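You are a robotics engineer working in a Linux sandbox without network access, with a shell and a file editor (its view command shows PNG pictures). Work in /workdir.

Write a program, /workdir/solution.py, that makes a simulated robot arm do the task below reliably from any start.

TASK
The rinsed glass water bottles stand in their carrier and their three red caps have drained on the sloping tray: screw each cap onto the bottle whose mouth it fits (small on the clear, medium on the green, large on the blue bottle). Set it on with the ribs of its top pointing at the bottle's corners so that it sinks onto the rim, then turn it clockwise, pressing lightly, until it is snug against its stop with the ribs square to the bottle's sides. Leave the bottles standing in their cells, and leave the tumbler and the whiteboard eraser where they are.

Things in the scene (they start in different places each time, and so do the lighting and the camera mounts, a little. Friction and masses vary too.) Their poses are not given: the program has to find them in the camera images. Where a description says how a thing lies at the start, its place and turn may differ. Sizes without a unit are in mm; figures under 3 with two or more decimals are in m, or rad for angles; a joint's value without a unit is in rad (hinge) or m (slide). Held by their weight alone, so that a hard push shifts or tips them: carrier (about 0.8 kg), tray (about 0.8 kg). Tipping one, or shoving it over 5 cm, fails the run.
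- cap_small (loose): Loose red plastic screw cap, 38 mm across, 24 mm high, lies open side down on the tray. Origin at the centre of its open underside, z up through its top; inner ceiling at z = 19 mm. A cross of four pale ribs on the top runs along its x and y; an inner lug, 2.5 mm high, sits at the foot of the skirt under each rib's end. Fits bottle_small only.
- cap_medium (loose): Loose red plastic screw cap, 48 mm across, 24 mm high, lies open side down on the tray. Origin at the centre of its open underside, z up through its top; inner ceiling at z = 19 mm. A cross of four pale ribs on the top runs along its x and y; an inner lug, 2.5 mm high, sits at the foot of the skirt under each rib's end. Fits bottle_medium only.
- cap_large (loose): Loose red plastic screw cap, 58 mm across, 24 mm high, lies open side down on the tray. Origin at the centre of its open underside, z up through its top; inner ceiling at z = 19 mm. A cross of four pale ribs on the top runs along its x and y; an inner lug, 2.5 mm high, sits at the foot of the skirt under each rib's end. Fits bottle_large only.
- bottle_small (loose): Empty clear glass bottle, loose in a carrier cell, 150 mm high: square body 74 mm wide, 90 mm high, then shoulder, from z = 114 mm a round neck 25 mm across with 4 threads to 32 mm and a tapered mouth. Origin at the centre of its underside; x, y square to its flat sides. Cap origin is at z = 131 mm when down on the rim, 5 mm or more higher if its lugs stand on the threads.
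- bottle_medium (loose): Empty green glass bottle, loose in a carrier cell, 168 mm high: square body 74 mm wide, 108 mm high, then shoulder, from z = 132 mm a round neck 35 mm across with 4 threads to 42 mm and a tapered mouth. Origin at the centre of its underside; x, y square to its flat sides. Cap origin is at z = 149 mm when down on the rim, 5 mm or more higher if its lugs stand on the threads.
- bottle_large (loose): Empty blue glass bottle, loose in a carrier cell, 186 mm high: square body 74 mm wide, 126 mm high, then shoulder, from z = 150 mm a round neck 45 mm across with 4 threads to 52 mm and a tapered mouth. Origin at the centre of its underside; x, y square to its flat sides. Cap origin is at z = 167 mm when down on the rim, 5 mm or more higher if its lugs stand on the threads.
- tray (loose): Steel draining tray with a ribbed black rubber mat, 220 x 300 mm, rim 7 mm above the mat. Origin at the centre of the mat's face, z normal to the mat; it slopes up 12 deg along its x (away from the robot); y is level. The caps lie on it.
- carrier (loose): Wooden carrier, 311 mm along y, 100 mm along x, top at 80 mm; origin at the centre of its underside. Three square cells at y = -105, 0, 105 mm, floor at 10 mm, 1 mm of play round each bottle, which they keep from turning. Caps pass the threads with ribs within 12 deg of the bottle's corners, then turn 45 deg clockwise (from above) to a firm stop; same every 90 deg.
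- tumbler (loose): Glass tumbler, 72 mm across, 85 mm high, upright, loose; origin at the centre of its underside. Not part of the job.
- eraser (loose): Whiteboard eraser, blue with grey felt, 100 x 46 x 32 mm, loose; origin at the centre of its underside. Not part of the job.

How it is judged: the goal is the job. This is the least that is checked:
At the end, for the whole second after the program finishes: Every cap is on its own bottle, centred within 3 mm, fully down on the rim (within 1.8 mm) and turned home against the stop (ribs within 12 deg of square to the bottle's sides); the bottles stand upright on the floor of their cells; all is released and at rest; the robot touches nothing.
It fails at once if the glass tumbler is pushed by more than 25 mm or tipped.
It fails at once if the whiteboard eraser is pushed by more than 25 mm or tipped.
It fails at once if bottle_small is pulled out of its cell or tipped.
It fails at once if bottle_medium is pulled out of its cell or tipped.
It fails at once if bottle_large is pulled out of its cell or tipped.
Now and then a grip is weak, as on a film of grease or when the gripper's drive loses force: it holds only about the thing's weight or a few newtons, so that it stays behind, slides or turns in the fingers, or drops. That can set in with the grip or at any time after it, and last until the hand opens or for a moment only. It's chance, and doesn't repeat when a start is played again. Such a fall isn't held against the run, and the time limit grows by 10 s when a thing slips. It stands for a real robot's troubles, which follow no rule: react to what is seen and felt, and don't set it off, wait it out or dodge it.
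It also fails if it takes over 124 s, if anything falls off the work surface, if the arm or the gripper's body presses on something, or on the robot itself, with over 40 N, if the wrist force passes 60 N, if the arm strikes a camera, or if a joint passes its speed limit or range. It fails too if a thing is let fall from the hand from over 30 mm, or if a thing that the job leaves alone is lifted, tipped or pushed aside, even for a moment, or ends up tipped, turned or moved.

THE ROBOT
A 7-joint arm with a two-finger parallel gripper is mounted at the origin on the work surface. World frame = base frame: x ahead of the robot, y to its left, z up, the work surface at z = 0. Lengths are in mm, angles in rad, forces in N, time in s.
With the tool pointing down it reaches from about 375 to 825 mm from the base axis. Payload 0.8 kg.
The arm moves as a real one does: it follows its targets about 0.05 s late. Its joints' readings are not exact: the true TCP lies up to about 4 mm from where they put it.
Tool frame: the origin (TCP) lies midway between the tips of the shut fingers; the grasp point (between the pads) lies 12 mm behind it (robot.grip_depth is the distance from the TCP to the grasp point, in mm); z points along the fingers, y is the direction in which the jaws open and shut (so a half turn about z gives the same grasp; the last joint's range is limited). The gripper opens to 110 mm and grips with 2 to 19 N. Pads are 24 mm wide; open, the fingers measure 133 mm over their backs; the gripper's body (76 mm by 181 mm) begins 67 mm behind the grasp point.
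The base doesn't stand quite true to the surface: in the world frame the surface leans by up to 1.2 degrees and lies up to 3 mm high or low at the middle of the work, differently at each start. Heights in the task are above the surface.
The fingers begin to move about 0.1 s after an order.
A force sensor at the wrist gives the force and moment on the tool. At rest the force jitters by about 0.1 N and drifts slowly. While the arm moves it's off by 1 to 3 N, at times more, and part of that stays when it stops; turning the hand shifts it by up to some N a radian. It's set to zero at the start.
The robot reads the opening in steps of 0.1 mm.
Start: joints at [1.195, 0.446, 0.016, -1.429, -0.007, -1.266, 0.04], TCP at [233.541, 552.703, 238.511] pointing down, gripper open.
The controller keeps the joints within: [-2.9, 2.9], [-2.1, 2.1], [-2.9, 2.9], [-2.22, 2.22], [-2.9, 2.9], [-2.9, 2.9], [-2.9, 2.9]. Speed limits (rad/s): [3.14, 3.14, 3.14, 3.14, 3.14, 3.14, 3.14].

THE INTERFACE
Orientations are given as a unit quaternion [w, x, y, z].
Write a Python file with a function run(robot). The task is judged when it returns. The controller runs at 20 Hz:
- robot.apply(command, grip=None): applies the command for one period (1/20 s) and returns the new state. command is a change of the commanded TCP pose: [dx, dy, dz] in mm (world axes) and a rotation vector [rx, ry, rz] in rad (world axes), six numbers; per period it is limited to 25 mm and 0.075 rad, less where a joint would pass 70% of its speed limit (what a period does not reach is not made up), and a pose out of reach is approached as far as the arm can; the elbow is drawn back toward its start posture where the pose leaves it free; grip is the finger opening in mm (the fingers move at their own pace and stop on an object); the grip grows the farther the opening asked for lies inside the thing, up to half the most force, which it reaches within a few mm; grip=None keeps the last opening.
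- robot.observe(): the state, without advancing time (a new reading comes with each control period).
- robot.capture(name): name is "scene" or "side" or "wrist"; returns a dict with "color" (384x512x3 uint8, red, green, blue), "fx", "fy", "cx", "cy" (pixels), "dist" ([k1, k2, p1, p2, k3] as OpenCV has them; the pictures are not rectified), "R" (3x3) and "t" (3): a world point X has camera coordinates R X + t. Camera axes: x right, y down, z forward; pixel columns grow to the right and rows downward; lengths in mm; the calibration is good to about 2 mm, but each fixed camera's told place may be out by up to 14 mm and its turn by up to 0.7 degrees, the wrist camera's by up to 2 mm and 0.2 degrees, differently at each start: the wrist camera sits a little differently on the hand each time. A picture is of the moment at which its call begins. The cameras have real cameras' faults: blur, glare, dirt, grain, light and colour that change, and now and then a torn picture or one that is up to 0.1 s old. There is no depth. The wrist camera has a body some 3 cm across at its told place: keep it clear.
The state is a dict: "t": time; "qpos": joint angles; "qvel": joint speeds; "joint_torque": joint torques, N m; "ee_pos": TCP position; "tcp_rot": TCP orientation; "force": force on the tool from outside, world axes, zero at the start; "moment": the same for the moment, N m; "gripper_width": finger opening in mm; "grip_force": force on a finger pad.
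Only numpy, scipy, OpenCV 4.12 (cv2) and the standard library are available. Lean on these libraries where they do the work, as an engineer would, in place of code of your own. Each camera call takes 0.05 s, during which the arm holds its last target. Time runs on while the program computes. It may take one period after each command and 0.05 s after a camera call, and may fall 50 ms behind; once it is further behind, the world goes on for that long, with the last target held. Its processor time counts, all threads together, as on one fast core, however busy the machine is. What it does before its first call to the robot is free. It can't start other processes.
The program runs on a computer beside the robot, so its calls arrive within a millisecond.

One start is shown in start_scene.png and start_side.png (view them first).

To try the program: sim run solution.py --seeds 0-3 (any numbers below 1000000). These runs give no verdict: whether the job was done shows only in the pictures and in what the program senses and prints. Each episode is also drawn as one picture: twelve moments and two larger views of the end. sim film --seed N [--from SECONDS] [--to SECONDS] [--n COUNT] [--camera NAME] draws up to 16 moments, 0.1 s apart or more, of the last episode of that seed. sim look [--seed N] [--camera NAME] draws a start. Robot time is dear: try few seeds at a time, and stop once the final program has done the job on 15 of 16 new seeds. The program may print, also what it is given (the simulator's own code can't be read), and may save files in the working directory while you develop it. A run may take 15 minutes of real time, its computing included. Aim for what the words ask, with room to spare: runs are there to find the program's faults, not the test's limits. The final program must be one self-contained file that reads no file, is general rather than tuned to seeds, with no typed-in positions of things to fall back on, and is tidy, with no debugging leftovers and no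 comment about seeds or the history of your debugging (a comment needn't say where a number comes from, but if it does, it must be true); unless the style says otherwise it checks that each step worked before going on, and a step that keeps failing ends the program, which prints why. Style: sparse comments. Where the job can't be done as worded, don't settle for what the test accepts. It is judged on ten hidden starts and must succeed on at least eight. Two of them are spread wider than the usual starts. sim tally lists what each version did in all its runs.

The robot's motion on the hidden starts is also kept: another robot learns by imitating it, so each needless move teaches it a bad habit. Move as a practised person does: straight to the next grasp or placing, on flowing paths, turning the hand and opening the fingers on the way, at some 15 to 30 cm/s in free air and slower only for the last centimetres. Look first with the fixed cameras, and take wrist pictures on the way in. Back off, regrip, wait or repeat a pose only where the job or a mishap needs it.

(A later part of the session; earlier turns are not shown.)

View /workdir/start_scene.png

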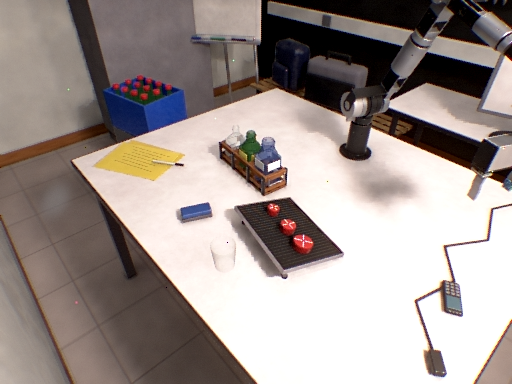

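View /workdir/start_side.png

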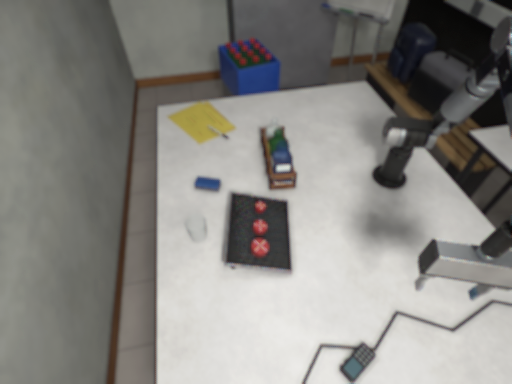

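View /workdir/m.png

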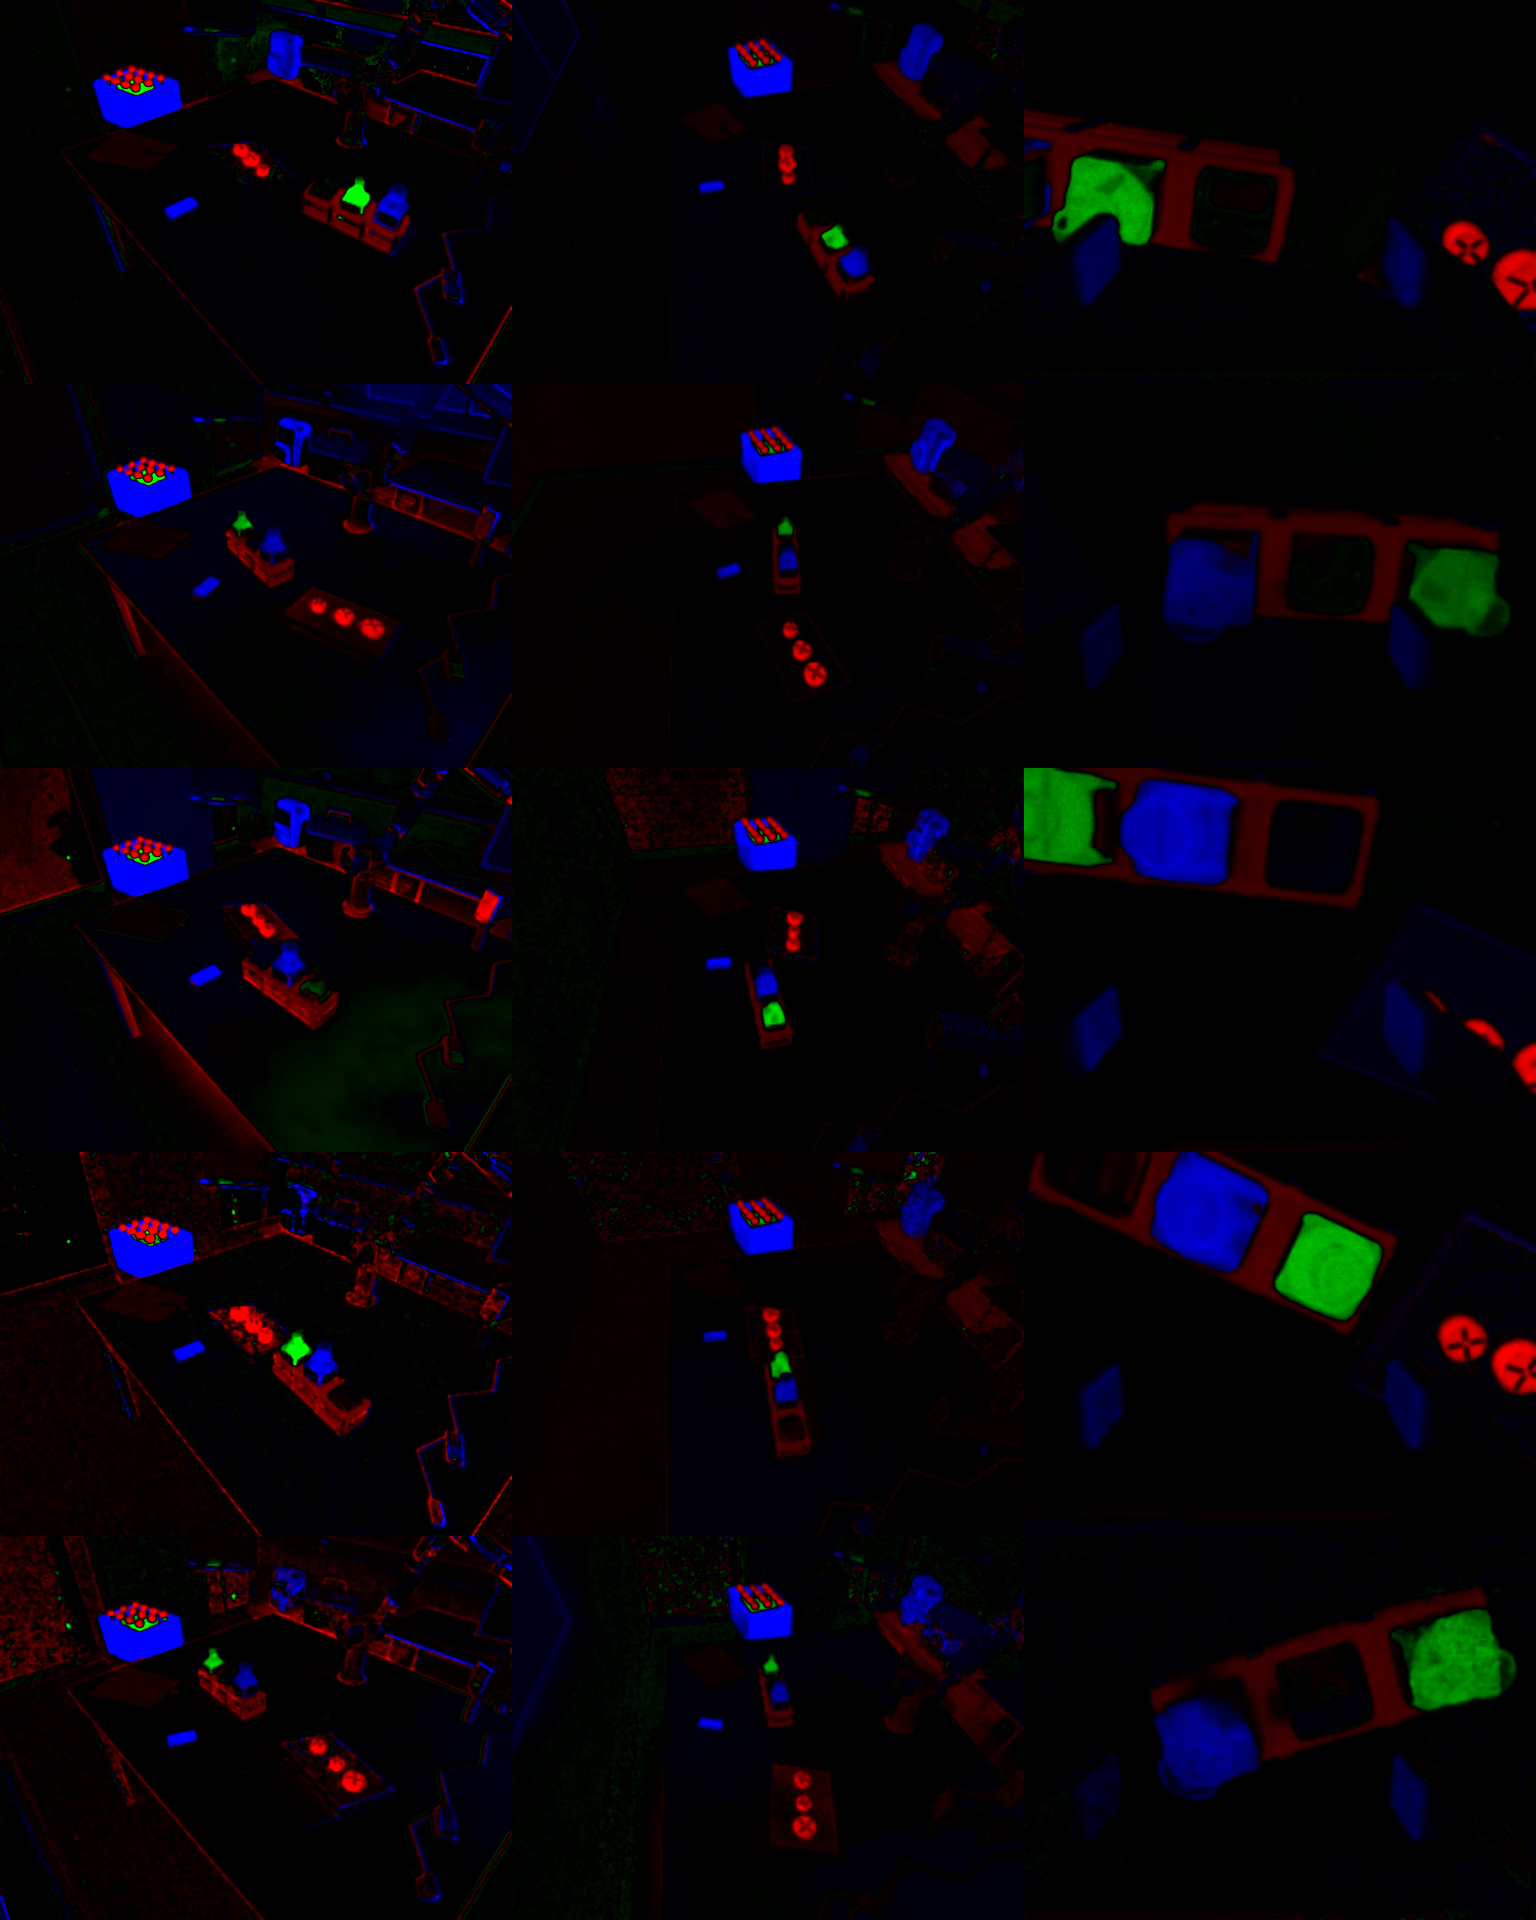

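```bash
cd /workdir; cat > vis.py <<'E'
"""Screws three caps onto their bottles. Lengths in mm, angles in rad, forces in N."""
from itertools import permutations

import cv2
import numpy as np
from scipy.ndimage import map_coordinates
from scipy.optimize import least_squares
from scipy.spatial.transform import Rotation

cv2.setNumThreads(1)

NAMES = ("small", "medium", "large")
CAP_RADIUS = (19.0, 24.0, 29.0)
CAP_HEIGHT = 24.0
NECK_RADIUS = (12.5, 17.5, 22.5)
BODY_TOP = (100.0, 118.0, 136.0)  # this and the next two: above the carrier's underside
MOUTH = (160.0, 178.0, 196.0)
SEAT = (141.0, 159.0, 177.0)
CELLS = (-105.0, 0.0, 105.0)
CARRIER_TOP = 80.0
TRAY_SLOPE = np.radians(12)
MAT_HEIGHT = 45.0  # rough, only to start the searches
UP = np.array([0.0, 0.0, 1.0])
QUARTER = np.pi / 2


# ---------------------------------------------------------------- geometry

def rot_z(angle):
    return Rotation.from_rotvec(angle * UP).as_matrix()


def wrap(angle, period=2 * np.pi):
    return (angle + period / 2) % period - period / 2


def unit(v):
    return v / max(np.linalg.norm(v), 1e-9)


def frame(pose):
    """Rotation of a pose (x, y, z, lean about x, lean about y, yaw)."""
    c, s = np.cos(pose[5]), np.sin(pose[5])
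    lean = cv2.Rodrigues(np.array([pose[3], pose[4], 0.0]))[0]
    return lean @ np.array([[c, -s, 0], [s, c, 0], [0, 0, 1]])


def place(pose, points):
    return points @ frame(pose).T + pose[:3]


def box(xs, ys, zs):
    return np.array([(x, y, z) for x in xs for y in ys for z in zs], float)


def ring(radius, z, n=24):
    a = np.arange(n) * 2 * np.pi / n
    return np.c_[radius * np.cos(a), radius * np.sin(a), np.full(n, z)]


def bottle_parts(size, y):
    corner = ring(10, 0, 16)
    square = np.vstack([corner + p for p in box((-27, 27), (-27, 27), (0,))])
    top, neck = BODY_TOP[size], NECK_RADIUS[size] + 4
    parts = (np.vstack([square + CARRIER_TOP * UP, square + top * UP]),
             np.vstack([ring(36, top), ring(neck + 3, top + 24)]),
             np.vstack([ring(neck, top + 24), ring(neck, MOUTH[size])]))
    return [part + (0, y, 0) for part in parts]


def cap_shape(size, grow=0.0):
    """A cap's pose is that of the centre of its top."""
    r = CAP_RADIUS[size] + grow
    return np.vstack([ring(r, grow, 48), ring(r, -CAP_HEIGHT - grow, 48)])


# ---------------------------------------------------------------- pictures

class View:
    """A rectified picture, its colour measures and its camera."""

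    def __init__(self, shot):
        self.K = np.array([[shot["fx"], 0, shot["cx"]], [0, shot["fy"], shot["cy"]], [0, 0, 1]])
        self.R, self.t = np.array(shot["R"], float), np.array(shot["t"], float)
        image = cv2.medianBlur(np.ascontiguousarray(shot["color"]), 3)
        if np.any(shot["dist"]):
            image = cv2.undistort(image, self.K, np.array(shot["dist"], float))
        image = cv2.GaussianBlur(image.astype(np.float32), (0, 0), 0.8)
        few = image[::6, ::6].reshape(-1, 3)
        light = few.sum(1) * (few.min(1) > 0.6 * few.max(1))
        white = np.median(few[light >= np.percentile(light, 75)], 0) + 1
        r, g, b = (plane / w for plane, w in zip(cv2.split(image), white))
        total = r + g + b + 0.15
        self.red = (r - g) / total
        self.green = (g - np.maximum(r, b)) / total
        self.blue = (b - np.maximum(r, g)) / total
        self.crimson = (r - 2 * g + b) / total  # high on the caps, nil on wood
        self.warm = r - g
        self.light = g
        self.hidden = np.zeros(r.shape, np.uint8)

    @property
    def centre(self):
        return -self.R.T @ self.t

    def depth(self, points):
        return points @ self.R[2] + self.t[2]

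    def project(self, points):
        p = (points @ self.R.T + self.t) @ self.K.T
        return p[..., :2] / np.maximum(p[..., 2:], 1.0)

    def ray(self, pixel):
        return self.R.T @ np.linalg.solve(self.K, np.r_[pixel, 1.0])

    def paint(self, mask, points, value=1):
        pixels = np.clip(self.project(points), -4000, 4000).astype(np.int32)
        cv2.fillConvexPoly(mask, cv2.convexHull(pixels), value)

    def hide_hand(self, tcp, rotation, width):
        for side in (-1, 1):
            ys = side * (width / 2 + np.array([-3.0, 16.0]))
            finger = np.vstack([box((-15, 15), ys, (3,)), box((-19, 19), ys + (0, side * 6), (-80,))])
            self.paint(self.hidden, finger @ rotation.T + tcp)
        self.paint(self.hidden, box((-38, 42), (-95, 95), (-78, -90)) @ rotation.T + tcp)

    def outline(self, shape, pose, spacing):
        """Points of a convex shape that lie on its silhouette, with outward picture normals."""
        pixels = self.project(place(pose, shape))
        hull = cv2.convexHull(pixels.astype(np.float32), returnPoints=False).ravel()
        hull = np.r_[hull, hull[0]]
        sides = np.diff(pixels[hull], axis=0)
        lengths = np.linalg.norm(sides, axis=1) + 1e-6
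        run = np.r_[0, np.cumsum(lengths)]
        at = np.arange(0.01, run[-1], max(spacing, run[-1] / 300))
        i = np.searchsorted(run, at) - 1
        share = ((at - run[i]) / lengths[i])[:, None]
        points = shape[hull[i]] * (1 - share) + shape[hull[i + 1]] * share
        return points, sides[i][:, ::-1] * (1, -1) / lengths[i, None]


def sample(image, pixels, outside=0.0, order=1):
    return map_coordinates(image, (pixels[..., 1], pixels[..., 0]), order=order, cval=outside)


def soft(measure, low, high):
    return np.clip((measure - low) / (high - low), 0, 1)


def find_along(view, image, pixels, normals, reach, kernel):
    """Best match of a kernel along each normal: the pixel found and the response there."""
    half = len(kernel) // 2
    steps = np.arange(-reach - half, reach + half + 1)
    lines = pixels[:, None] + steps[:, None] * normals[:, None]
    profile = sample(image, lines).astype(np.float32)
    blocked = sample(view.hidden, lines, 1, 0)
    response = cv2.filter2D(profile, -1, np.float32([kernel]))[:, half:-half]
    response[cv2.dilate(blocked, np.ones((1, len(kernel))))[:, half:-half] > 0] = np.nan
    leaning = 1 - 0.3 * (steps[half:-half] / reach) ** 2
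    k = np.clip(np.argmax(np.nan_to_num(response * leaning), axis=1), 1, 2 * reach - 1)
    a, b, c = (response[np.arange(len(k)), k + j] for j in (-1, 0, 1))
    shift = 0.5 * (a - c) / np.minimum(a - 2 * b + c, -1e-6)
    peak = np.nan_to_num(b) * (np.abs(shift) < 1.5)
    return pixels + (k - reach + np.nan_to_num(shift))[:, None] * normals, peak


def step_kernel(half):
    return np.r_[np.ones(half), 0, -np.ones(half)] / half


def align(matches, pose, prior, spread, scale):
    """Pose that lays model points on the edges found for them; its information and the misfits."""
    def misfits(p):
        return np.concatenate([((view.project(place(p, points)) - found) * normals).sum(1)
                               for view, points, normals, found in matches])

    def residuals(p):
        e = misfits(p) / scale
        return np.r_[np.sign(e) * np.sqrt(np.log1p(e * e)) * 0.5, (p - prior) / spread]

    fit = least_squares(residuals, pose, method="lm", x_scale=spread, max_nfev=6, ftol=1e-3)
    jacobian = fit.jac[:-6]
    return fit.x, jacobian.T @ jacobian, misfits(fit.x)


# ---------------------------------------------------------------- carrier

def carrier_edges(view, pose, order, reach):
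    """Borders of the wood against the table and against the three bottles."""
    crate = box((-50, 50), (-155.5, 155.5), (0, CARRIER_TOP))
    bottles = [bottle_parts(size, y) for size, y in zip(order, CELLS)]
    labels = np.zeros_like(view.hidden)
    view.paint(labels, place(pose, crate), 1)
    for cell, parts in enumerate(bottles):
        view.paint(labels, place(pose, parts[0]), 2 + cell)
    for cell, parts in enumerate(bottles):
        for part in parts[1:]:
            view.paint(labels, place(pose, part), 5)
    found = []
    for shape, inside, outside in [(crate, 1, 0)] + [(p[0], 2 + i, 1) for i, p in enumerate(bottles)]:
        points, normals = view.outline(shape, pose, 5)
        pixels = view.project(place(pose, points))
        keep = ((sample(labels, pixels - 2 * normals, 9, 0) == inside)
                & (sample(labels, pixels + 2 * normals, 9, 0) == outside)
                & (sample(labels, pixels + (5 if outside else -5) * normals, 9, 0) == 1))
        found.append((points[keep], normals[keep] * (-1 if outside else 1), pixels[keep]))
    points, normals, pixels = (np.vstack(column) for column in zip(*found))
    if len(points) == 0:
        return view, points, normals, pixels
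    wood = np.clip(view.red, 0.02, 0.15)
    pixels, strength = find_along(view, wood, pixels, normals, reach, step_kernel(3 if reach < 10 else 5))
    good = strength > 0.025
    return view, points[good], normals[good], pixels[good]


def fit_carrier(views, pose, order, spread, reaches):
    prior = pose
    for reach in reaches:
        matches = [carrier_edges(view, pose, order, reach) for view in views]
        if sum(len(m[1]) for m in matches) < 30:
            return None
        pose, information, misfits = align(matches, pose, prior, spread, max(1.0, reach / 6))
    return (pose, information) if np.mean(np.abs(misfits) < 1.5) > 0.5 else None


# ---------------------------------------------------------------- first look

GRID = np.stack(np.meshgrid(np.arange(250, 900, 5.0), np.arange(-550, 550, 5.0)), -1)


def top_view(views, images, heights):
    maps = [sample(image, view.project(np.dstack([GRID, np.full(GRID.shape[:2], z)])), order=0)
            for view, image in zip(views, images) for z in heights]
    return np.mean(maps, 0, dtype=np.float32)


def peak(score, blur):
    score = cv2.GaussianBlur(score, (0, 0), blur / 5)
    return GRID[np.unravel_index(np.argmax(score), score.shape)], score.max()


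def score_poses(views, images, points, centres, yaw):
    world = (points @ rot_z(yaw).T + centres[:, None]).astype(np.float32)
    return sum(sample(image, view.project(world), order=0).mean(1) for view, image in zip(views, images))


def locate_carrier(views):
    """Rough pose of the carrier and the size of the bottle in each cell."""
    green = [soft(v.green, 0.0, 0.08) for v in views]
    blue = [soft(v.blue, 0.02, 0.08) for v in views]
    wood = [soft(v.red, 0.04, 0.1) * soft(v.crimson, 0.25, 0.15) * soft(v.light, 0.8, 0.6) for v in views]
    anchor, strength = peak(top_view(views, green, (120, 140)), 15)
    if strength < 0.15:
        return None
    shifts = box((-12, 0, 12), (-24, -12, 0, 12, 24), (0,)) + np.r_[anchor, 0]
    walls = np.vstack([box((50,), np.linspace(-150, 150, 13), (12, 70)),
                       box((-30, 0, 30), (155,), (12, 70)), box((-44, 44), (-140, -52, 52, 140), (80,))])
    best = (0, None, None)
    for yaw in np.radians(np.arange(-72, 73, 4)):
        for cell, y in enumerate(CELLS):
            centres = shifts - rot_z(yaw)[:, 1] * y
            base = (2 * score_poses(views, wood, walls, centres, yaw)
                    + score_poses(views, green, ring(18, 130, 8) + (0, y, 0), centres, yaw))
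            for order in permutations(range(3)):
                if order[cell] == 1:
                    spot = ring(22, 145, 8) + (0, CELLS[order.index(2)], 0)
                    score = base + score_poses(views, blue, spot, centres, yaw)
                    if score.max() > best[0]:
                        best = (score.max(), np.r_[centres[score.argmax()], 0, 0, yaw], order)
    return best[1:]


def locate_tray(views):
    """Rough pose of the mat and rough places of the caps on it."""
    red = [soft(v.crimson, 0.1, 0.25) for v in views]
    dark = [np.maximum(soft(v.light, 0.55, 0.3), r) for v, r in zip(views, red)]
    anchor, strength = peak(top_view(views, red, (MAT_HEIGHT + 15,)), 50)
    if strength < 0.03:
        return None
    slope = Rotation.from_euler("y", -TRAY_SLOPE).as_matrix()
    inner, outer = (np.vstack([box((-110 - m, 110 + m), np.linspace(-135, 135, 10), (0,)),
                               box(np.linspace(-95, 95, 8), (-150 - m, 150 + m), (0,))]) @ slope.T
                    for m in (-12, 18))
    pose = np.r_[anchor, MAT_HEIGHT, 0, 0, 0]
    for step, turn in ((12, 9), (4, 1.5)):
        offsets = np.arange(-4, 5) * step
        centres = box(offsets, offsets, (0,)) + pose[:3]
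        yaws = pose[5] + np.radians(turn) * np.arange(-7, 8)
        score = np.array([score_poses(views, dark, inner, centres, yaw)
                          - score_poses(views, dark, outer, centres, yaw) for yaw in yaws])
        i, j = np.unravel_index(score.argmax(), score.shape)
        yaw = yaws[i]
        pose = np.r_[centres[j], TRAY_SLOPE * np.sin(yaw), -TRAY_SLOPE * np.cos(yaw), yaw]
    return pose


# ---------------------------------------------------------------- caps

def rib_angle(view, size, pose):
    """Yaw of the cross of ribs, and how clearly it shows."""
    r = CAP_RADIUS[size]
    circles = np.array([ring(share * r, 0.5, 72) for share in (0.45, 0.6, 0.75)])
    pale = -sample(view.crimson, view.project(place(pose, circles))).mean(0)
    harmonic = np.fft.rfft(pale)[4] / 36
    return pose[5] - np.angle(harmonic) / 4, abs(harmonic)


def fit_cap(view, size, pose, spread, ribs=True):
    """Pose of a cap from its red silhouette and the centre lines of its ribs."""
    prior, r = pose.copy(), CAP_RADIUS[size]
    zoom = view.K[0, 0] / view.depth(pose[:3])
    spokes = np.vstack([ring(share * r, 0.5, 4) for share in np.linspace(0.35, 0.85, 7)])
    across = np.cross(UP, spokes) / r
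    width = max(2, round(1.5 * zoom))
    ridge = np.r_[-np.ones(width), np.full(width, 2.0), 0, np.full(width, 2.0), -np.ones(width)]
    ridge = -(ridge - ridge.mean()) / (4 * width)
    for stage, reach in enumerate((int(7 * zoom) + 2, int(2.5 * zoom) + 2, int(1.5 * zoom) + 2)):
        points, normals = view.outline(cap_shape(size), pose, r * zoom / 12)
        found, strength = find_along(view, view.crimson, view.project(place(pose, points)), normals,
                                     reach, step_kernel(3))
        good = strength > 0.04
        if good.sum() < 20:
            return None
        matches = [(view, points[good], normals[good], found[good])]
        if stage and ribs:
            if stage == 1:
                yaw, clarity = rib_angle(view, size, pose)
                if clarity < 0.015:
                    return None
                pose[5] = prior[5] = yaw
            pixels = view.project(place(pose, spokes))
            normals = view.project(place(pose, spokes + across)) - pixels
            normals /= np.linalg.norm(normals, axis=1, keepdims=True)
            found, strength = find_along(view, view.crimson, pixels, normals, reach + 2, ridge)
            good = strength > 0.015
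            if good.sum() < 14:
                return None
            matches += 2 * [(view, spokes[good], normals[good], found[good])]
        pose, information, misfits = align(matches, pose, prior, spread, max(0.7, reach / 6))
    return (pose, information) if np.mean(np.abs(misfits) < 1.5) > 0.6 else None


def red_blobs(view, least):
    mask = cv2.morphologyEx(np.uint8(view.crimson > 0.13), cv2.MORPH_CLOSE, np.ones((7, 7)))
    contours = cv2.findContours(mask, cv2.RETR_EXTERNAL, cv2.CHAIN_APPROX_SIMPLE)[0]
    return [cv2.convexHull(c) for c in contours if cv2.contourArea(c) > least]
E
cat > t1.py <<'E'
import pickle,time,sys
from vis import *
np.set_printoptions(precision=2,suppress=True,linewidth=170)
def rotm(s): q=s['tcp_rot'];return Rotation.from_quat([q[1],q[2],q[3],q[0]]).as_matrix()
def draw(im,v,pts,c):
    for p in v.project(pts): cv2.circle(im,tuple(int(x) for x in np.clip(p*2+0.5,-9999,9999)),1,c,-1)
rows=[]
for k in range(1,7):
    o=pickle.load(open(f'd/f{k}.pkl','rb'))
    t=time.process_time()
    vs=[View(o['scene'][0]),View(o['side'][0])]
    pose,order=locate_carrier(vs);t1=time.process_time()
    tray=locate_tray(vs);t2=time.process_time()
    r=fit_carrier(vs[:1],pose,order,np.array([20,20,1,.003,.003,.1]),(8,4))
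    D=lambda p:np.r_[p[:3],np.degrees(p[3:])]
    print(k,order,D(pose),r and D(r[0]),D(tray),t1-t,t2-t1)
    row=[]
    for w in o['w']:
        t=time.process_time()
        v=View(w);s=w['s'];v.hide_hand(s['ee_pos'],rotm(s),s['gripper_width'])
        r=fit_carrier([v],pose,order,np.array([20,20,4,.012,.012,.1]),(30,10,4))
        if r:
            print('   ',round(s['t'],2),D(r[0]),D(np.sqrt(np.diag(np.linalg.pinv(r[1])))),round(time.process_time()-t,3))
            im=cv2.resize(w['color'][:,:,::-1],None,fx=2,fy=2)
            m=carrier_edges(v,r[0],order,4)
            draw(im,v,place(r[0],m[1]),(0,255,255))
            for sz,y in zip(order,CELLS): draw(im,v,place(r[0],ring(NECK_RADIUS[sz],MOUTH[sz])+(0,y,0)),(255,0,255))
            for p in m[3]: cv2.circle(im,tuple(int(x) for x in p*2+.5),1,(0,0,255),-1)
            im[cv2.resize(v.hidden,None,fx=2,fy=2)>0]//=2
            row.append((len(m[1]),im))
    row.sort(key=lambda a:-a[0]);rows.append(row[0][1])
cv2.imwrite('m.png',np.vstack([np.hstack(rows[i:i+2]) for i in (0,2,4)]))
E
python3 t1.py
```

View /workdir/m.png

```text
1 (0, 1, 2) [428. 293.   0.   0.   0.   8.] [434.77 299.79  -0.15  -0.01   0.01  10.92] [ 479.   -109.     45.     -2.49  -11.74  -12.  ] 0.14449972700000013 0.05079761199999999
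    0.75 [429.23 294.2   -2.37  -0.08  -0.02  12.02] [ 6.14  3.99 10.3   2.3   1.89  2.09] 0.039
    1.05 [417.92 295.01  -0.98  -0.33   0.46   8.43] [1.33 5.69 8.44 3.61 1.03 0.75] 0.043
    1.35 [421.27 296.26   0.76  -0.81   1.76  10.43] [0.72 1.42 3.52 0.79 0.58 0.34] 0.04
    1.65 [418.52 295.63  -6.37  -0.56   2.2   10.19] [0.87 2.23 3.56 1.63 0.5  0.31] 0.052
    1.95 [417.55 298.45  -2.83  -0.12   2.59  10.39] [0.62 1.1  2.06 0.7  0.41 0.21] 0.024
    2.25 [417.76 298.43   0.34  -0.24   2.65  10.65] [0.77 1.75 2.03 1.2  0.48 0.31] 0.035
    2.55 [418.69 298.19   2.7   -0.15   2.17  11.06] [1.   1.76 2.14 1.06 0.6  0.34] 0.042
    2.8 [418.35 298.5    2.08  -0.07   2.1   11.15] [1.18 2.09 2.67 1.11 0.62 0.37] 0.046
    3.1 [418.12 299.31   0.98   0.23   2.04  11.08] [1.01 1.68 2.02 0.94 0.63 0.36] 0.046
    3.4 [417.3  299.76  -2.49   0.09   1.82  11.11] [1.01 1.02 2.99 0.84 0.68 0.37] 0.033
    3.7 [416.63 298.76  -1.84  -0.06   1.13  12.02] [2.74 8.3  8.71 3.7  1.67 1.29] 0.035
2 (1, 0, 2) [502.61 -73.02   0.     0.     0.    -8.  ] [497.21 -85.84  -0.02   0.01   0.    -8.75] [551.   332.    45.     3.11 -11.59  15.  ] 0.12422006800000007 0.051280295999999836
    2.25 [494.79 -70.89  -0.42  -0.     0.15  -8.9 ] [ 18.36  95.52 129.03  49.16   7.91   3.2 ] 0.021
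    2.55 [493.99 -73.61  -0.57   0.04   0.43  -8.9 ] [ 18.09  74.02 193.38  50.23  10.64   2.1 ] 0.035
    2.8 [494.16 -73.66  -0.67   0.03   0.43  -8.78] [ 17.41  81.16 183.65  49.66  10.15   2.01] 0.034
    3.1 [494.68 -74.67  -0.49  -0.01   0.02  -8.66] [ 21.48 110.71  91.29  55.73  11.81   1.34] 0.028
    3.4 [494.09 -84.67  -0.94   0.02   0.14  -8.92] [15.98 56.34 43.58 37.79 12.27  0.75] 0.033
    4.0 [492.43 -80.35  -1.79   0.25   1.18  -9.2 ] [11.32 33.42 54.92  6.24  2.09  0.83] 0.041
    4.3 [490.49 -88.32  -1.98   0.25   1.16  -9.21] [ 3.88  8.47 19.96  4.64  0.87  0.74] 0.033
    4.6 [490.62 -85.11  -2.39   0.3    1.19  -9.21] [ 2.12  3.48 12.79  4.69  0.86  0.72] 0.036
    4.9 [490.48 -84.44  -2.1    0.19   1.22  -9.08] [1.18 3.47 8.23 3.81 0.97 0.54] 0.041
    5.2 [491.08 -80.7   -1.62   0.19   1.03  -9.03] [ 2.42 12.81 27.63  8.3   2.37  1.  ] 0.041
    5.45 [490.73 -83.93  -1.84   0.23   1.19  -9.  ] [ 2.82 11.26 27.62  7.5   2.1   0.95] 0.043
3 (0, 2, 1) [588. 158.   0.   0.   0.   0.] [599.93 162.04  -0.1    0.    -0.01   2.13] [ 437.   -158.     45.     -3.71  -11.41  -18.  ] 0.1141224890000001 0.04522203400000002
    1.35 [598.26 154.67  -2.09  -0.3   -0.82   2.26] [ 3.71  8.68 20.94  4.01  0.97  1.17] 0.024
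    1.65 [597.08 154.94  -6.14   0.12  -1.65   1.48] [0.73 2.64 2.47 1.43 0.5  0.31] 0.03
    1.95 [595.86 154.9   -9.41   0.25  -0.26   1.49] [1.63 1.76 2.75 1.1  1.09 0.21] 0.031
    2.25 [596.78 156.5   -7.71   0.12  -1.16   1.85] [1.21 0.76 1.25 0.54 0.8  0.16] 0.029
    2.55 [596.66 157.25  -6.41  -0.24  -1.59   2.03] [0.89 0.84 1.24 0.48 0.5  0.14] 0.034
    2.8 [596.13 158.21  -5.86  -0.28  -1.4    2.07] [0.96 0.87 1.27 0.53 0.55 0.15] 0.035
    3.1 [596.21 156.82  -6.97  -0.31  -1.24   2.02] [0.86 0.77 1.14 0.45 0.47 0.15] 0.036
    3.4 [595.97 156.1   -5.71  -0.01  -0.95   1.74] [0.87 0.64 1.09 0.38 0.48 0.15] 0.027
    3.7 [594.54 156.    -4.4    0.27  -0.22   1.55] [0.99 1.   1.48 0.76 0.54 0.17] 0.024
    4.6 [595.34 157.55  -2.08   0.13   0.06   0.27] [3.76 9.13 9.6  5.29 2.2  0.8 ] 0.023
    4.9 [593.49 163.62  -5.09   0.8    0.05   1.86] [4.66 2.88 8.87 1.85 1.79 1.53] 0.022
    5.2 [591.76 165.67  -3.15   0.54   0.07   3.04] [ 7.13  7.27 18.47  2.15  2.9   1.79] 0.022
    5.45 [590.58 166.22  -3.81   0.58   0.13   3.41] [ 6.39  6.17 15.23  1.77  2.52  1.71] 0.021
4 (2, 0, 1) [ 523.39 -110.98    0.      0.      0.     -8.  ] [ 515.75 -114.02    0.02   -0.      0.     -8.95] [420.   299.    45.     2.19 -11.8   10.5 ] 0.07468418599999982 0.029757533999999808
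    2.25 [ 528.92 -107.12   -3.9    -1.3     0.72  -10.08] [3.39 2.52 7.28 1.06 1.15 1.2 ] 0.026
    2.55 [ 530.09 -105.37   -3.99   -1.03    0.71   -9.55] [2.45 1.62 5.02 0.74 1.01 0.81] 0.035
    2.8 [ 530.57 -105.21   -4.44   -1.      0.7    -9.36] [2.51 1.66 5.16 0.73 1.04 0.8 ] 0.032
    3.1 [ 530.31 -102.89   -2.28   -0.43    0.69   -9.58] [2.27 3.13 6.43 2.18 0.96 0.71] 0.036
    3.4 [ 529.74 -101.95   -2.24   -0.24    0.36   -9.89] [2.14 3.15 4.54 1.85 1.39 0.46] 0.039
    3.7 [ 530.29 -101.9    -0.15   -0.4     0.28   -9.34] [3.08 2.16 2.15 1.14 2.16 0.29] 0.038
    4.0 [ 530.5  -103.29   -0.64   -0.39    0.2    -9.43] [2.31 1.   1.18 0.63 1.6  0.18] 0.041
    4.3 [ 527.84 -102.69   -3.02    0.3     2.02   -9.54] [0.54 1.49 1.41 1.17 0.42 0.16] 0.042
    4.6 [ 528.49 -100.6    -2.51    0.02    1.62   -9.33] [0.54 1.55 1.48 1.12 0.41 0.16] 0.037
    4.9 [ 530.15 -100.94    0.11   -0.17    0.2    -9.48] [1.68 1.42 1.52 0.76 1.13 0.15] 0.036
    5.2 [ 529.7  -100.07    0.61    0.36    0.28   -9.38] [1.57 0.81 1.01 0.49 1.06 0.18] 0.037
    5.45 [ 529.83 -100.11    0.63    0.3     0.29   -9.49] [1.8  0.84 1.07 0.51 1.23 0.16] 0.037
5 (1, 2, 0) [555.32 254.74   0.     0.     0.    -4.  ] [558.5  240.16  -0.05   0.     0.    -4.22] [ 530.   -102.     45.     -1.25  -11.93   -6.  ] 0.1233087200000007 0.04612330499999917
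    1.05 [566.56 235.2   -1.75  -0.27  -0.68  -5.73] [25.62 22.58 83.25  5.04  6.24  1.61] 0.029
    1.35 [565.39 247.72   0.26  -0.12  -0.73  -5.73] [0.74 2.32 2.3  1.31 0.49 0.38] 0.036
    1.65 [565.89 247.62  -3.52   0.04  -1.41  -5.52] [0.61 2.13 2.1  1.43 0.45 0.27] 0.036
    1.95 [565.33 248.89  -7.4    0.15  -0.57  -5.1 ] [0.99 0.71 1.11 0.48 0.62 0.15] 0.035
    2.25 [563.18 251.21  -6.34   0.86   0.23  -5.02] [0.86 0.63 1.   0.35 0.53 0.15] 0.036
    2.55 [562.8  252.85  -3.19   0.81   0.35  -4.86] [0.97 0.67 1.03 0.51 0.57 0.15] 0.036
    2.8 [562.51 253.92  -2.69   0.75   0.41  -4.76] [1.   0.83 1.18 0.6  0.58 0.16] 0.036
    3.1 [562.65 251.89  -4.68   0.57   0.52  -4.88] [1.08 0.95 1.38 0.66 0.66 0.17] 0.034
    3.4 [563.17 250.76  -2.14   0.43   0.55  -5.34] [1.24 0.99 1.64 0.64 0.73 0.23] 0.039
    3.7 [564.14 251.5    1.43   1.27   1.14  -5.95] [0.47 0.75 2.59 0.55 0.37 0.25] 0.034
    4.0 [562.73 250.93  -0.92   0.63   0.76  -4.92] [0.85 3.18 3.89 1.84 0.59 0.47] 0.041
    4.3 [562.74 251.13  -0.46   0.14   0.5   -4.56] [ 2.08  6.19 15.19  4.44  1.02  1.4 ] 0.031
6 (1, 0, 2) [ 485.32 -227.26    0.      0.      0.     -4.  ] [ 494.36 -237.38    0.01    0.01    0.     -2.44] [514.   309.    45.    -2.49 -11.74 -12.  ] 0.10959797800000004 0.04273571999999959
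    3.7 [ 477.05 -235.46   -0.28   -0.02    0.45   -6.14] [ 11.88  32.87 109.62   8.16   3.67   1.49] 0.034
    4.0 [ 482.59 -234.49   -0.69   -0.11    0.58   -3.16] [1.57 4.53 6.19 2.05 1.35 1.09] 0.037
    4.3 [ 483.39 -233.3     0.87   -0.1     0.79   -2.68] [1.72 0.83 2.09 0.42 1.18 0.4 ] 0.037
    4.6 [ 481.88 -231.83    2.83    0.4     1.37   -3.19] [0.85 1.32 1.89 0.65 0.61 0.24] 0.041
    4.9 [ 482.46 -232.38   -0.5     0.34    1.2    -3.21] [1.15 1.93 2.06 1.37 0.71 0.3 ] 0.039
    5.2 [ 481.18 -231.38   -0.67    0.22    1.81   -2.42] [0.61 1.4  1.46 1.12 0.46 0.25] 0.041
    5.45 [ 481.93 -231.41   -0.39    0.29    1.68   -2.65] [0.71 1.45 1.45 1.14 0.49 0.25] 0.035
```

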